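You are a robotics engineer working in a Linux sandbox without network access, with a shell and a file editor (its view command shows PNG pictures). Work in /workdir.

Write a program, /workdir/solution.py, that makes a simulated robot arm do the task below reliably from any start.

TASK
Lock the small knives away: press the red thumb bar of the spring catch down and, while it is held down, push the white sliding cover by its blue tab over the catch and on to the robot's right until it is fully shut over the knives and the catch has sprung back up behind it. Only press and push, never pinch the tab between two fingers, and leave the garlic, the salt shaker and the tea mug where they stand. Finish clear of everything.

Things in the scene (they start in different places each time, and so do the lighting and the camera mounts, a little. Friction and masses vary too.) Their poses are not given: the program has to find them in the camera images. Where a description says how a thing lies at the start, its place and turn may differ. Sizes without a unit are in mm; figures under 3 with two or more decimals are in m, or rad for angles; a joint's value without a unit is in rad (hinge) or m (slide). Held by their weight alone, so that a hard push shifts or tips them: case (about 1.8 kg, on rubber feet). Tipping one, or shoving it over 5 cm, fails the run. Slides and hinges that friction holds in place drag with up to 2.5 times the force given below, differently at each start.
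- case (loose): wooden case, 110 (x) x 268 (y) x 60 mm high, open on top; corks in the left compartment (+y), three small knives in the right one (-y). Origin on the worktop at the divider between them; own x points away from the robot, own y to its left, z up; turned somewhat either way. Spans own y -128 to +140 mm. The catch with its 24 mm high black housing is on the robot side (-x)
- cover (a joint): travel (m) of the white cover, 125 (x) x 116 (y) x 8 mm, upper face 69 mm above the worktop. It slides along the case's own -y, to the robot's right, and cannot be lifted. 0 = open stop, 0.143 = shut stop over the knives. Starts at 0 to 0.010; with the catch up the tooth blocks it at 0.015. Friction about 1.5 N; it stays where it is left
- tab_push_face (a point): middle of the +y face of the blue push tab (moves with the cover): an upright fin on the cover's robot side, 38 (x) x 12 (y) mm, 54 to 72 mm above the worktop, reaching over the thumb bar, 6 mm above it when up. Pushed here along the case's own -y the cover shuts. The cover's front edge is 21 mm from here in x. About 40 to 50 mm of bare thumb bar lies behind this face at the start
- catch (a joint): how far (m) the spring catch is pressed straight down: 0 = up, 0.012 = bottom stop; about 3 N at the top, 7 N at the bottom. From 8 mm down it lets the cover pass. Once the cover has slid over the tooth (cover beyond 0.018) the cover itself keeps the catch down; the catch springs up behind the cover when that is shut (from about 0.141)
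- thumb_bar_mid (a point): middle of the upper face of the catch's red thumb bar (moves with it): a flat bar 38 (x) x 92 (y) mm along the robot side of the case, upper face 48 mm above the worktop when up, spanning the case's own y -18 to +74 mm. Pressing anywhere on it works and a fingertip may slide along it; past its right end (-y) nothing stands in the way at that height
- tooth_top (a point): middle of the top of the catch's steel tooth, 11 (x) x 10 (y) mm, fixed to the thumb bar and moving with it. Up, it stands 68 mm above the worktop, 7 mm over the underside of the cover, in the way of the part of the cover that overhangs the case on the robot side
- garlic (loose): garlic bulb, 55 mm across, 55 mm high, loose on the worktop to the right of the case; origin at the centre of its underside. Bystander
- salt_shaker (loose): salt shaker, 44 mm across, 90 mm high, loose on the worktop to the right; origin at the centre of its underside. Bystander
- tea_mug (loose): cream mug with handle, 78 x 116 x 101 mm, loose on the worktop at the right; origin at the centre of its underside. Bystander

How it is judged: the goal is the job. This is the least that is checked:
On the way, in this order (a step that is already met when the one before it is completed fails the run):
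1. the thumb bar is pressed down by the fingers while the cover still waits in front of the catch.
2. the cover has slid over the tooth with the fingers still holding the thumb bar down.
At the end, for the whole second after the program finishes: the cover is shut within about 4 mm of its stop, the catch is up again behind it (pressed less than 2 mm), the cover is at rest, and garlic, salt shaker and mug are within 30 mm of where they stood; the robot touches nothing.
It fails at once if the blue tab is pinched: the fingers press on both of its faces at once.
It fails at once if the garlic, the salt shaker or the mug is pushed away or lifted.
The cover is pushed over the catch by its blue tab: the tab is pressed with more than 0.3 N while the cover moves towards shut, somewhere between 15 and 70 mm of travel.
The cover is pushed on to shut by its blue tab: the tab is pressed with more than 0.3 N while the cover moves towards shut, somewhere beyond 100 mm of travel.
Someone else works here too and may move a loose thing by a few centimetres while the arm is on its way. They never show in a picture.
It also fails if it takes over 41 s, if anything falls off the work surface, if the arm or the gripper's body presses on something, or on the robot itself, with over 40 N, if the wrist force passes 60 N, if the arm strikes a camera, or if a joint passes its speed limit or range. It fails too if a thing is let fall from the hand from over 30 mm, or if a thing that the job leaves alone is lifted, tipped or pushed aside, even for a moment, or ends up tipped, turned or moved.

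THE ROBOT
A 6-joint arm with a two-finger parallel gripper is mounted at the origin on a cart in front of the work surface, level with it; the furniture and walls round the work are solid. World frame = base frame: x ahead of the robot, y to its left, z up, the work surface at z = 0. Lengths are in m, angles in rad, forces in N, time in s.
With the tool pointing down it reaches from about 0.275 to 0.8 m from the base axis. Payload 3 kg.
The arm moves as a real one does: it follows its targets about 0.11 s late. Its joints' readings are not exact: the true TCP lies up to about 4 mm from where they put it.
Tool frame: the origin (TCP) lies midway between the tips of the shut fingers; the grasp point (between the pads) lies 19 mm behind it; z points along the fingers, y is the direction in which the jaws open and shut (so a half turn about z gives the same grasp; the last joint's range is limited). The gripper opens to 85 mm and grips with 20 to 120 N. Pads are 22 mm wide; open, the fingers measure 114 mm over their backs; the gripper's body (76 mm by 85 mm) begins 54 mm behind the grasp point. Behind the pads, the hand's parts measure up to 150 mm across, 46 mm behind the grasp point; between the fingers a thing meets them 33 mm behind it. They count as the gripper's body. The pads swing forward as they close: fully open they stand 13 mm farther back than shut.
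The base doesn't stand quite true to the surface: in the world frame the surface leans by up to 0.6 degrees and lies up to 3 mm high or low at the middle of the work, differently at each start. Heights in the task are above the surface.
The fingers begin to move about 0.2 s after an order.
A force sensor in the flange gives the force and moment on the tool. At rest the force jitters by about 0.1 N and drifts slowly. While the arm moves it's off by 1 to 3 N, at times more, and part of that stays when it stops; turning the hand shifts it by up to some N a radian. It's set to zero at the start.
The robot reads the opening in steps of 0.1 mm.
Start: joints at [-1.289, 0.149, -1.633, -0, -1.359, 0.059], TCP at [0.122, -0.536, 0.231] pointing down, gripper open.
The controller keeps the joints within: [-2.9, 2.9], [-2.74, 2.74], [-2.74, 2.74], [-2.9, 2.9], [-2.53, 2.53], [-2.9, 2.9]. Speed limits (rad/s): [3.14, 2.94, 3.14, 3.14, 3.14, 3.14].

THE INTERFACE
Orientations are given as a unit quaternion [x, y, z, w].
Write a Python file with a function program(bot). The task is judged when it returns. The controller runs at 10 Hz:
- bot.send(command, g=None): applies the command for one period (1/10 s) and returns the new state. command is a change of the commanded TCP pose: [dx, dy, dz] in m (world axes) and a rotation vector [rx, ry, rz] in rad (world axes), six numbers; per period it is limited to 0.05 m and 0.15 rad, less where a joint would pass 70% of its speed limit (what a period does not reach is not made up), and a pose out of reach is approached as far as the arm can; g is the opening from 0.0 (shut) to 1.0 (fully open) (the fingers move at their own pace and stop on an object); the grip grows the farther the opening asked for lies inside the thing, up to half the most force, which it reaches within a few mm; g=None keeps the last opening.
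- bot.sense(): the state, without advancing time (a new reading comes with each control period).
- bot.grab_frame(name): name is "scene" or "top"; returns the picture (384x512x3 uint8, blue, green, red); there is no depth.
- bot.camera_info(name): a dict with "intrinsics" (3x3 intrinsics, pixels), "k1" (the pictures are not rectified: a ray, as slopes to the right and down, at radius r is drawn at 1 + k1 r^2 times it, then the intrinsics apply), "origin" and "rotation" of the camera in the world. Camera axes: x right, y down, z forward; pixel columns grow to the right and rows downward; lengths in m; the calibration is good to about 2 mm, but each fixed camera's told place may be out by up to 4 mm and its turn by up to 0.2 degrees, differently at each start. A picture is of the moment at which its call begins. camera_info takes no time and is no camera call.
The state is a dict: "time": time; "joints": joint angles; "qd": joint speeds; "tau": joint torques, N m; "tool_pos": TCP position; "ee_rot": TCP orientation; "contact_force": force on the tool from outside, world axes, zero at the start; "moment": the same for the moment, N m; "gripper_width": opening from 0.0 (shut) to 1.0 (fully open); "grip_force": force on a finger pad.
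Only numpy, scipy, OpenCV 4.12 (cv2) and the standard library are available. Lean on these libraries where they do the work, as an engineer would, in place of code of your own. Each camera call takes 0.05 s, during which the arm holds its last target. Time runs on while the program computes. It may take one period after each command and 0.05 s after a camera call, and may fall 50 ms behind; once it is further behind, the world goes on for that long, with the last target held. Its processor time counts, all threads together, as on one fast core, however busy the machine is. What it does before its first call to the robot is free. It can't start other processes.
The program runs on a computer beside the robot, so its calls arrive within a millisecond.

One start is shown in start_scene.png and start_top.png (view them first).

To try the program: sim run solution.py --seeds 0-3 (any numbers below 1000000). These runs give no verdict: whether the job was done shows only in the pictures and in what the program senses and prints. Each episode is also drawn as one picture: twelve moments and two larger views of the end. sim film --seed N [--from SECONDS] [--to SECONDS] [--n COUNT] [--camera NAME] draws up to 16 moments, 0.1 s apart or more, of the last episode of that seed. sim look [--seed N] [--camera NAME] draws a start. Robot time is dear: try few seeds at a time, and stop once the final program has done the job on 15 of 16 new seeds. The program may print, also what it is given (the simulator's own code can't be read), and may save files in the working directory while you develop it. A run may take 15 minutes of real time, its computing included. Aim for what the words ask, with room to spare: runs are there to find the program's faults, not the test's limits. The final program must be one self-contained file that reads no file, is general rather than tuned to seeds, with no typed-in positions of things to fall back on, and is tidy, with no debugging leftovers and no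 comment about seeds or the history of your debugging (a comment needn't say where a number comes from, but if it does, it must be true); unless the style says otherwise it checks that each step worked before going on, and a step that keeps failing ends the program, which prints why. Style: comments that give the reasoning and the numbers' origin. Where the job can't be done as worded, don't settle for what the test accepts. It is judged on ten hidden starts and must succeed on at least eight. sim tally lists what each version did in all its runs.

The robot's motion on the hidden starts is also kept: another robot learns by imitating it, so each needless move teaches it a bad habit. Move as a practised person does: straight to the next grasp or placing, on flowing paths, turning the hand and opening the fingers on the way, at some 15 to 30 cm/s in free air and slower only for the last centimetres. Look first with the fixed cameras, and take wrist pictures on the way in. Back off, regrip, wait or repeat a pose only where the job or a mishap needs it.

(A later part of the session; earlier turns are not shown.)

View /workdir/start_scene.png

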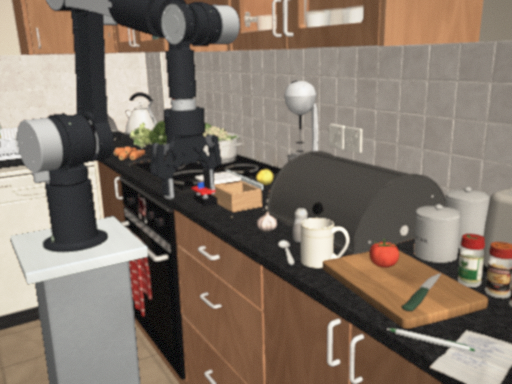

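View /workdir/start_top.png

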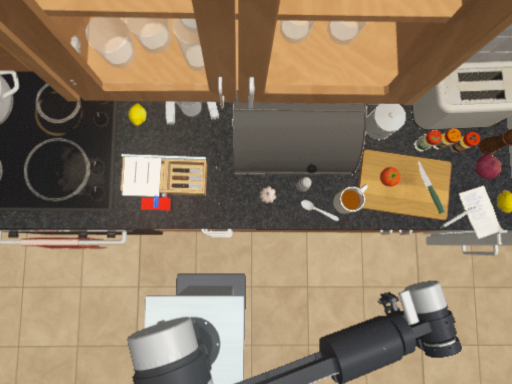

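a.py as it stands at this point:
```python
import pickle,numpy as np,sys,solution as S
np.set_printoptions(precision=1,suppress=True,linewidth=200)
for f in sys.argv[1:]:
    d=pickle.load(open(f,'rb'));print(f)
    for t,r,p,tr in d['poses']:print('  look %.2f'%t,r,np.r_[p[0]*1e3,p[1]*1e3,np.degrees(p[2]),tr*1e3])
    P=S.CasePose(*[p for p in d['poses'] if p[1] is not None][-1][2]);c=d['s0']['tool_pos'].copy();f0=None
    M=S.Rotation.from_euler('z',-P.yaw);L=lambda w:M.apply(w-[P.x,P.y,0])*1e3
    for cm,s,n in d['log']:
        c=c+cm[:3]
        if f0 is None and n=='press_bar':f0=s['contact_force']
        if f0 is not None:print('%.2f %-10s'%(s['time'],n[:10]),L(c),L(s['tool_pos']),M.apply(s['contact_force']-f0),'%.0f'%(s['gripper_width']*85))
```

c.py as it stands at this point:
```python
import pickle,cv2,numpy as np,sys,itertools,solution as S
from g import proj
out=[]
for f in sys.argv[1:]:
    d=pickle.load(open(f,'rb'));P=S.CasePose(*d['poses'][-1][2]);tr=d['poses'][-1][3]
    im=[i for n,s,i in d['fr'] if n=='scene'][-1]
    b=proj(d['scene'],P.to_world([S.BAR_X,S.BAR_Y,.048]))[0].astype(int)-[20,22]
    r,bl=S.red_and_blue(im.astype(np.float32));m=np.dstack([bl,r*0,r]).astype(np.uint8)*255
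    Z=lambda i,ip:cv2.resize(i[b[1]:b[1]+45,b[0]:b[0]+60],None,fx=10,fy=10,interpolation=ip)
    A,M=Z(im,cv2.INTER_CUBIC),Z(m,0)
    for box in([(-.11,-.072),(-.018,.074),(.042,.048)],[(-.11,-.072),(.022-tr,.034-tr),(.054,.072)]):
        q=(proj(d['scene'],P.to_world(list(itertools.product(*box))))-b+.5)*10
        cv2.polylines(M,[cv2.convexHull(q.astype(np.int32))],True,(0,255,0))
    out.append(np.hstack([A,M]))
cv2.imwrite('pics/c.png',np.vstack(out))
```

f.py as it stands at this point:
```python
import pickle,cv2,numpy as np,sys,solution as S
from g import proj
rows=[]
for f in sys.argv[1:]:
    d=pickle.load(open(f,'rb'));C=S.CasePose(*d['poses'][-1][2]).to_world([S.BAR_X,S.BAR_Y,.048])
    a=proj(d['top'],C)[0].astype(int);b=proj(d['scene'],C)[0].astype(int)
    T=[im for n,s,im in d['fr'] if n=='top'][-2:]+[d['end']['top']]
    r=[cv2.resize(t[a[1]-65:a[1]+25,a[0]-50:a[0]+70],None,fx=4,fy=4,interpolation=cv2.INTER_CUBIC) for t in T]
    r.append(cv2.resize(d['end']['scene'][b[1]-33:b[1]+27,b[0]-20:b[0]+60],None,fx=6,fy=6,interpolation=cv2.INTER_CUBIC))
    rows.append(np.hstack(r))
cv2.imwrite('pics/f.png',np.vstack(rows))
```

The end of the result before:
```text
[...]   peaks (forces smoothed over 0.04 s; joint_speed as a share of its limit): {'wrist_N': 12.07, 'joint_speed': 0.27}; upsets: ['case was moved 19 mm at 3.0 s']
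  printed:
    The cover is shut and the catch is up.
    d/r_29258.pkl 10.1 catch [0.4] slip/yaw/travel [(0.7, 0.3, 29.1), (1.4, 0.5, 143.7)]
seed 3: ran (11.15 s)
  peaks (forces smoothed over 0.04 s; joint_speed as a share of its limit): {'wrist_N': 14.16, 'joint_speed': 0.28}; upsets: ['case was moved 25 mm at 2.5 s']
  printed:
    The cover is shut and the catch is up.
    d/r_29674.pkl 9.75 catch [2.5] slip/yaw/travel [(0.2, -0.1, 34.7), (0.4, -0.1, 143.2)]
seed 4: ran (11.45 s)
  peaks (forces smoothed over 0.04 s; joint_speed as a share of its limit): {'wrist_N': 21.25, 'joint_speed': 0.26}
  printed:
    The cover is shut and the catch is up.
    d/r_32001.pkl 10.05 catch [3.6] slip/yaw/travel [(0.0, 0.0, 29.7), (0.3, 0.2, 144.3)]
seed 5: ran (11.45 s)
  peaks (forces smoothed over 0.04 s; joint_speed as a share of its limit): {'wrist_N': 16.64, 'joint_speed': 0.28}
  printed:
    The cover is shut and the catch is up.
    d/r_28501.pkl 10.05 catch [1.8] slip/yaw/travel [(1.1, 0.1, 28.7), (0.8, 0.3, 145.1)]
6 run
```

```bash
cd /workdir; python3 a.py d/r_* | grep -E "pkl|spread|hop|look.*None|press" | awk '/pkl/||/look/||/spread/||/hop/||/press/' | cut -c1-100; python3 c.py d/r_32001.pkl d/r_28501.pkl d/r_30850.pkl; python3 f.py d/r_*
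```

View /workdir/pics/f.png

```text
d/r_28501.pkl
  look 6.65 None [551.2 100.7  -4.1  28.7]
  look 10.00 None [551.5 101.1  -3.8 145.1]
4.80 press_bar  [-97.   57.9  54.2] [-97.3  58.4  56.1] [0. 0. 0.] 0
4.90 press_bar  [-97.   57.9  52.4] [-96.8  58.1  55. ] [-0.1  0.5  0.4] 0
5.00 press_bar  [-97.   57.9  50.6] [-96.8  58.   53.2] [-0.7  0.4  0.8] 0
5.10 press_bar  [-97.   57.9  48.8] [-96.9  57.9  51.2] [0.1 1.5 0.7] 0
5.20 press_bar  [-97.   57.9  47. ] [-97.   57.8  49.3] [-0.2  0.4  1.2] 0
5.30 press_bar  [-97.   57.9  45.2] [-96.9  57.8  47.7] [-0.4  0.4  3.1] 0
5.40 press_bar  [-97.   57.9  43.4] [-96.9  57.8  45.9] [-1.1  0.7  3.3] 0
5.50 press_bar  [-97.   57.9  41.6] [-96.9  57.8  44.1] [-1.2  0.6  4.3] 0
5.60 press_bar  [-97.   57.9  39.8] [-96.9  57.8  42.3] [-0.9  0.6  4.5] 0
5.70 press_bar  [-97.   57.9  38.2] [-97.   57.8  40.5] [-1.4  0.7  5.4] 0
5.80 spread_ove [-97.   57.9  38.2] [-97.   57.8  39. ] [-1.9  1.   6.4] 0
5.90 spread_ove [-97.   54.9  38.7] [-97.   57.8  38.6] [-0.5  1.8  6.5] 0
6.00 spread_ove [-97.   51.9  38.9] [-97.6  56.3  37.7] [ 6.7 -2.5  7.1] 6
6.10 spread_ove [-97.   48.9  39.7] [-98.4  54.4  36.7] [ 2.5  4.5 16.8] 12
6.20 spread_ove [-97.   45.9  41.3] [-98.2  51.7  36.9] [ 0.   4.5 10.3] 18
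6.30 spread_ove [-97.   42.9  41.9] [-98.4  49.   37.4] [1.6 8.6 1.7] 24
6.40 spread_ove [-97.   39.9  41.5] [-98.3  45.7  38.5] [-2.  10.6  1.5] 30
6.50 spread_ove [-97.   36.9  41. ] [-98.1  41.9  39.3] [-0.5 10.   1.7] 36
6.60 spread_ove [-97.   33.9  39.7] [-98.   38.1  39.5] [-0.  10.   0.9] 42
6.75 hop_off_ba [-97.   30.9  38.8] [-98.   33.5  39.1] [ 1.6 -3.2  3.3] 53
6.85 hop_off_ba [-97.   27.5  47. ] [-97.6  31.1  39.7] [-2.3  9.1 -0.2] 54
6.95 hop_off_ba [-97.   24.1  54.3] [-96.4  27.6  45.6] [ 0.7  1.3 -1.3] 43
7.05 hop_off_ba [-97.   18.7  58.8] [-96.3  23.2  53.9] [-0.2  0.2  0.4] 33
7.15 hop_off_ba [-97.   13.3  59. ] [-95.6  18.3  59.3] [-1.   0.2  0.9] 22
7.25 hop_off_ba [-97.    7.9  56.5] [-96.1  12.6  59.8] [ 0.1 -0.7  1.8] 11
d/r_29258.pkl
  look 6.80 None [529.4  29.  -13.1  29.1]
  look 10.05 None [529.4  28.4 -12.9 143.7]
4.95 press_bar  [-97.   56.   54.2] [-97.   56.1  56.2] [0. 0. 0.] 0
5.05 press_bar  [-97.   56.   52.4] [-96.8  56.1  54.9] [-0.4  0.1  0.1] 0
5.15 press_bar  [-97.   56.   50.6] [-96.7  56.   53.1] [-0.1 -0.6  0. ] 0
5.25 press_bar  [-97.   56.   48.8] [-96.8  55.9  51.2] [0.  0.1 0.4] 0
5.35 press_bar  [-97.  56.  47.] [-96.8  55.8  49.3] [-0.4  0.1  0.4] 0
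5.45 press_bar  [-97.   56.   45.2] [-96.8  55.8  47.6] [-1.   0.2  2.9] 0
5.55 press_bar  [-97.   56.   43.4] [-96.8  55.8  45.9] [-1.9  0.1  3.5] 0
5.65 press_bar  [-97.   56.   41.6] [-96.8  55.8  44.1] [-1.9  0.9  3.7] 0
5.75 press_bar  [-97.   56.   39.8] [-96.8  55.8  42.2] [-1.5  0.2  4.8] 0
5.85 press_bar  [-97.   56.   38.2] [-96.8  55.8  40.5] [-2.3  0.2  5.6] 0
5.95 spread_ove [-97.   56.   38.2] [-96.9  55.8  39. ] [-2.6  1.4  5.5] 0
6.05 spread_ove [-97.   53.   38.6] [-96.9  55.6  38.5] [-3.2  4.6  6.4] 0
6.15 spread_ove [-97.   50.   38.9] [-97.1  52.6  37.4] [-0.2  6.7  6.1] 6
6.25 spread_ove [-97.   47.   39.8] [-97.3  49.4  36.3] [-0.6 11.1 11.8] 12
6.35 spread_ove [-97.   44.   41.6] [-97.1  46.5  36.6] [-1.9  8.3  6.4] 18
6.45 spread_ove [-97.   41.   41.8] [-97.1  43.8  37.7] [-2.6  9.8  2.2] 24
6.55 spread_ove [-97.   38.   41.4] [-96.8  41.   39.1] [-2.6  8.6  1.2] 30
6.65 spread_ove [-97.   35.   40.7] [-96.6  38.1  40.1] [-2.1  8.5  0.9] 36
6.75 spread_ove [-97.   32.   38.9] [-96.7  35.   40.2] [2.5 9.3 1.6] 42
6.90 hop_off_ba [-96.9  29.   38. ] [-97.2  30.9  39.2] [2.  1.8 0.5] 53
7.00 hop_off_ba [-96.9  25.6  46.3] [-97.1  28.7  39.5] [-0.3  4.7 -4.8] 54
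7.10 hop_off_ba [-96.9  22.2  53.9] [-97.1  25.   45. ] [-0.2  0.2 -0. ] 43
7.20 hop_off_ba [-96.9  16.8  58.8] [-96.8  21.1  53.5] [-0.5 -0.1  0. ] 33
7.30 hop_off_ba [-96.8  11.4  58.9] [-95.9  16.7  59.2] [0.4 0.1 0.8] 22
7.40 hop_off_ba [-96.8   6.   56.5] [-96.3  11.1  59.7] [-0.2  0.6  0.1] 11
d/r_29674.pkl
  look 6.55 None [506.3  94.   13.5  34.7]
  look 9.70 None [506.4  93.9  13.5 143.2]
4.50 press_bar  [-97.   57.4  54.2] [-96.9  57.3  56.3] [0. 0. 0.] 0
4.60 press_bar  [-97.   57.4  52.4] [-96.7  57.3  55. ] [ 0.5 -0.3  0.3] 0
4.70 press_bar  [-97.   57.4  50.6] [-96.8  57.3  53.2] [0.6 0.5 0.3] 0
4.80 press_bar  [-97.   57.4  48.8] [-96.9  57.3  51.2] [ 0.5  0.4 -1. ] 0
4.90 press_bar  [-97.   57.4  47. ] [-97.   57.3  49.3] [ 0.1  0.7 -0.4] 0
5.00 press_bar  [-97.   57.4  45.2] [-97.   57.3  47.5] [ 0.2  0.1 -1.2] 0
5.10 press_bar  [-97.   57.4  43.4] [-97.   57.3  45.7] [ 1.  -0.6 -0.5] 0
5.20 press_bar  [-97.   57.4  41.6] [-97.   57.3  43.9] [0.1 0.3 1.5] 0
5.30 press_bar  [-97.   57.4  39.8] [-97.   57.3  42.3] [-0.1  0.6  2.1] 0
5.40 press_bar  [-97.   57.4  38. ] [-97.   57.3  40.4] [-0.3  0.5  3.5] 0
5.50 press_bar  [-97.   57.4  36.2] [-97.   57.3  38.6] [-0.6  0.2  3.5] 0
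5.60 press_bar  [-97.   57.4  34.5] [-97.   57.3  36.8] [-0.2  0.4  4.3] -0
5.70 spread_ove [-97.   57.4  34.5] [-97.   57.3  35.3] [-0.1  0.9  4.9] -0
5.80 spread_ove [-97.   54.4  34.9] [-97.   57.3  35. ] [0.7 0.5 5. ] -0
5.90 spread_ove [-97.   51.4  35.2] [-97.   56.1  34.9] [0.6 0.4 4.8] 6
6.00 spread_ove [-97.   48.4  35.4] [-97.2  53.8  34.7] [0.6 7.8 5.5] 12
6.10 spread_ove [-97.   45.4  35.7] [-97.3  51.1  34.5] [2.1 9.  5.1] 18
6.20 spread_ove [-97.   42.4  36.2] [-97.4  47.9  34.2] [2.7 9.1 4.4] 24
6.30 spread_ove [-97.   39.4  36.7] [-97.5  44.2  34.1] [1.6 8.9 2.6] 30
6.40 spread_ove [-97.   36.4  36.9] [-97.6  40.6  34.7] [0.7 9.6 0.9] 36
6.50 spread_ove [-97.   33.4  36.2] [-97.5  37.1  35.4] [-0.5  8.9  1.8] 42
6.65 hop_off_ba [-97.   30.4  35.3] [-97.5  32.8  35.7] [1.3 1.  0.2] 53
6.75 hop_off_ba [-97.   27.   43.5] [-97.3  30.1  36.3] [ 0.   4.8 -4.6] 54
6.85 hop_off_ba [-97.   23.6  50.7] [-98.2  26.1  41.7] [ 0.3  0.3 -1.9] 43
6.95 hop_off_ba [-97.   18.2  55.2] [-100.3   21.7   48.4] [ 0.5  0.6 -1.2] 33
7.05 hop_off_ba [-97.   12.8  55.3] [-99.5  16.7  53.5] [ 1.2 -0.1 -0.3] 22
7.15 hop_off_ba [-97.    7.4  52.8] [-98.1  11.7  55.1] [ 1.9  0.1 -1.8] 11
d/r_30850.pkl
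  look 6.55 None [582.9  71.5 -10.9  30.4]
  look 9.90 None [583.   70.4 -10.6 144.1]
4.80 press_bar  [-97.   54.6  54.2] [-97.2  55.   56.1] [0. 0. 0.] 0
4.90 press_bar  [-97.   54.6  52.4] [-97.1  55.1  54.9] [0.3 0.  0.4] 0
5.00 press_bar  [-97.   54.6  50.6] [-97.1  55.1  53.1] [ 0.1 -0.1  0.3] 0
5.10 press_bar  [-97.   54.6  48.8] [-97.3  55.   51.1] [-0.5  0.   0. ] 0
5.20 press_bar  [-97.   54.6  47. ] [-97.1  54.8  49.4] [-2.7  1.4  3.2] 0
5.30 press_bar  [-97.   54.6  45.2] [-97.1  54.8  47.7] [-2.1  2.6  3.6] 0
5.40 press_bar  [-97.   54.6  43.4] [-97.   54.7  45.9] [-3.7  3.9  4. ] 0
5.50 press_bar  [-97.   54.6  41.6] [-97.   54.7  44. ] [-4.1  3.5  4.9] 0
5.60 press_bar  [-97.   54.6  40. ] [-97.   54.7  42.3] [-4.2  3.8  5.7] 0
5.70 spread_ove [-97.   54.6  40. ] [-97.1  54.7  40.9] [-4.1  4.   6. ] 0
5.80 spread_ove [-97.   51.6  40.4] [-97.2  54.6  40.4] [-2.2  5.1  6.2] 0
5.90 spread_ove [-97.   48.6  40.7] [-97.7  52.8  39.4] [ 6.3 -0.9  7. ] 6
6.00 spread_ove [-97.   45.6  41.5] [-98.   50.5  38.6] [ 0.2  0.8 25.4] 12
6.10 spread_ove [-97.   42.6  43. ] [-97.9  47.7  39.1] [-0.3  1.2 18.1] 18
6.20 spread_ove [-97.   39.6  43.6] [-98.2  45.1  39.6] [5.  6.1 4.3] 24
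6.30 spread_ove [-97.   36.6  43.3] [-98.5  42.2  39.9] [1.  9.6 2.4] 30
6.40 spread_ove [-97.   33.6  42.8] [-98.5  38.5  40.6] [-0.6  9.5  1.7] 36
6.50 spread_ove [-97.   30.6  41.8] [-98.5  34.6  40.9] [-2.5  8.7  2.2] 42
6.65 hop_off_ba [-97.   27.6  40.9] [-98.1  30.1  40.8] [ 0.1 -1.7  2.5] 53
6.75 hop_off_ba [-97.   24.2  49. ] [-97.7  28.   41.6] [-3.1  8.1  1.4] 54
6.85 hop_off_ba [-97.   20.8  56.2] [-96.   25.   47.6] [1.4 0.6 0.4] 43
6.95 hop_off_ba [-97.   15.4  60.6] [-96.3  20.3  55.6] [-0.5  0.   1. ] 33
7.05 hop_off_ba [-96.9  10.   60.8] [-95.8  15.3  60.9] [ 0.3 -0.5  1. ] 22
7.15 hop_off_ba [-96.9   4.6  58.3] [-96.2   9.6  61.4] [0.4 1.  1.6] 11
d/r_32001.pkl
  look 6.65 None [565.1  79.6  -6.8  29.7]
  look 10.00 None [565.3  79.4  -6.6 144.3]
4.80 press_bar  [-97.   55.5  54.2] [-97.2  56.   56.1] [0. 0. 0.] 0
4.90 press_bar  [-97.   55.5  52.4] [-96.8  55.7  55. ] [ 0.5  0.7 -0.5] 0
5.00 press_bar  [-97.   55.5  50.6] [-96.8  55.6  53.2] [-0.2  1.1 -0.5] 0
5.10 press_bar  [-97.   55.5  48.8] [-96.9  55.5  51.3] [-0.2  1.6 -0.9] 0
5.20 press_bar  [-97.   55.5  47. ] [-96.9  55.4  49.3] [-0.1  0.8 -0.7] 0
5.30 press_bar  [-97.   55.5  45.2] [-96.9  55.4  47.7] [-1.2  1.1  2.8] 0
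5.40 press_bar  [-97.   55.5  43.4] [-96.9  55.4  45.9] [-1.8  1.4  3. ] 0
5.50 press_bar  [-97.   55.5  41.6] [-96.9  55.4  44.1] [-1.6  1.3  3.8] 0
5.60 press_bar  [-97.   55.5  39.8] [-97.   55.4  42.2] [-2.   2.1  4.2] 0
5.70 press_bar  [-97.   55.5  38.2] [-97.   55.4  40.5] [-2.1  1.4  5.2] 0
5.80 spread_ove [-97.   55.5  38.2] [-97.   55.3  39. ] [-2.4  1.7  5.1] 0
5.90 spread_ove [-97.   52.5  38.7] [-97.1  55.3  38.6] [-1.2  2.2  5.5] 0
6.00 spread_ove [-97.   49.5  39. ] [-97.6  53.9  37.8] [ 6.1 -2.5  5.4] 6
6.10 spread_ove [-97.   46.5  39.7] [-98.2  51.9  36.9] [ 0.3  3.2 20.5] 12
6.20 spread_ove [-97.   43.5  41.1] [-98.   48.9  37.2] [-2.1  2.7 17.5] 18
6.30 spread_ove [-97.   40.5  41.9] [-98.2  46.2  37.7] [2.6 6.1 4.1] 24
6.40 spread_ove [-97.   37.5  41.5] [-98.4  43.3  38.2] [0.5 9.8 2.2] 30
6.50 spread_ove [-97.   34.5  41. ] [-98.3  39.7  39. ] [-1.2 10.6  1. ] 36
6.60 spread_ove [-97.   31.5  40. ] [-98.3  35.8  39.3] [-0.6  9.7  1.6] 42
6.75 hop_off_ba [-97.   28.5  39.1] [-98.1  31.2  39. ] [ 0.5 -2.3  2.8] 53
6.85 hop_off_ba [-97.   25.1  47.2] [-97.6  28.8  39.7] [-3.   9.   0.2] 54
6.95 hop_off_ba [-97.   21.7  54.4] [-96.1  25.6  45.7] [0.5 1.8 0.1] 43
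7.05 hop_off_ba [-97.   16.3  58.9] [-96.2  21.   53.9] [-0.1  1.2 -0. ] 33
7.15 hop_off_ba [-97.   10.9  59. ] [-95.7  15.9  59.2] [ 0.4  0.  -0.6] 22
7.25 hop_off_ba [-97.    5.5  56.5] [-96.4  10.6  59.6] [-0.   1.1 -0.6] 11
d/r_32184.pkl
  look 6.55 None [509.2 105.4   9.5  24.9]
  look 6.70 None [509.3 105.2   9.6  34.9]
  look 9.95 None [509.4 104.6   9.7 143.6]
4.60 press_bar  [-97.   57.2  54.2] [-96.9  57.1  56.3] [0. 0. 0.] 0
4.70 press_bar  [-97.   57.2  52.4] [-96.7  57.1  55. ] [-0.5 -0.2 -0.3] 0
4.80 press_bar  [-97.   57.2  50.6] [-96.7  57.1  53.2] [0.  0.7 0.5] 0
4.90 press_bar  [-97.   57.2  48.8] [-96.9  57.1  51.3] [-0.4  0.3  0.6] 0
5.00 press_bar  [-97.   57.2  47. ] [-97.   57.   49.4] [-0.9 -0.5  0.5] 0
5.10 press_bar  [-97.   57.2  45.2] [-97.   57.   47.5] [-0.2  0.8 -0. ] 0
5.20 press_bar  [-97.   57.2  43.4] [-97.   57.1  45.9] [-1.2  1.   3.4] 0
5.30 press_bar  [-97.   57.2  41.6] [-97.   57.1  44.1] [-1.7  0.7  3.9] 0
5.40 press_bar  [-97.   57.2  39.8] [-97.   57.1  42.3] [-2.   0.6  4.3] 0
5.50 press_bar  [-97.   57.2  38. ] [-97.   57.   40.4] [-2.4  0.5  4.9] 0
5.60 press_bar  [-97.   57.2  36.4] [-97.1  57.1  38.6] [-2.9  1.7  5.2] 0
5.70 spread_ove [-97.   57.2  36.4] [-97.1  57.   37.2] [-2.7  1.2  5.5] 0
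5.80 spread_ove [-97.   54.2  36.8] [-97.2  57.   36.8] [-1.8  1.4  6.1] 0
5.90 spread_ove [-97.   51.2  37.1] [-97.3  56.   36.6] [ 1.3 -0.8  6.1] 6
6.00 spread_ove [-97.   48.2  37.4] [-97.7  53.9  36. ] [-0.4  4.   6.6] 12
6.10 spread_ove [-97.   45.2  38.2] [-97.8  51.3  35.5] [-2.3  9.2 14.5] 18
6.20 spread_ove [-97.   42.2  39.2] [-97.7  48.6  35.6] [-2.9 10.6  9.4] 24
6.30 spread_ove [-97.   39.2  39.7] [-97.9  45.6  35.9] [-0.8  9.8  1.8] 30
6.40 spread_ove [-97.   36.2  39.2] [-97.7  42.   36.8] [-2.4  9.7  2.9] 36
6.50 spread_ove [-97.   33.2  38.4] [-97.5  38.1  37.5] [-0.9  7.6  2. ] 42
6.65 spread_ove [-97.   30.2  36.6] [-97.5  33.4  37.6] [ 0.7 -1.   2.7] 53
6.80 hop_off_ba [-97.   27.2  35.5] [-97.5  29.8  36.9] [ 0.8 -0.1  1.8] 59
6.90 hop_off_ba [-97.   23.2  44. ] [-97.3  27.2  37.1] [-2.8  7.9  0.3] 60
7.00 hop_off_ba [-97.   19.2  51.9] [-97.   22.9  42.5] [ 0.1  0.2 -0.5] 49
7.10 hop_off_ba [-96.9  13.2  57. ] [-98.8  17.6  50.1] [-1.2  1.   0. ] 36
7.20 hop_off_ba [-96.9   7.2  57.2] [-98.6  11.8  55.4] [-1.2  0.7 -0.5] 24
7.30 hop_off_ba [-96.9   1.2  54.7] [-97.8   6.   56.8] [-0.8 -0.3 -0.9] 12
```

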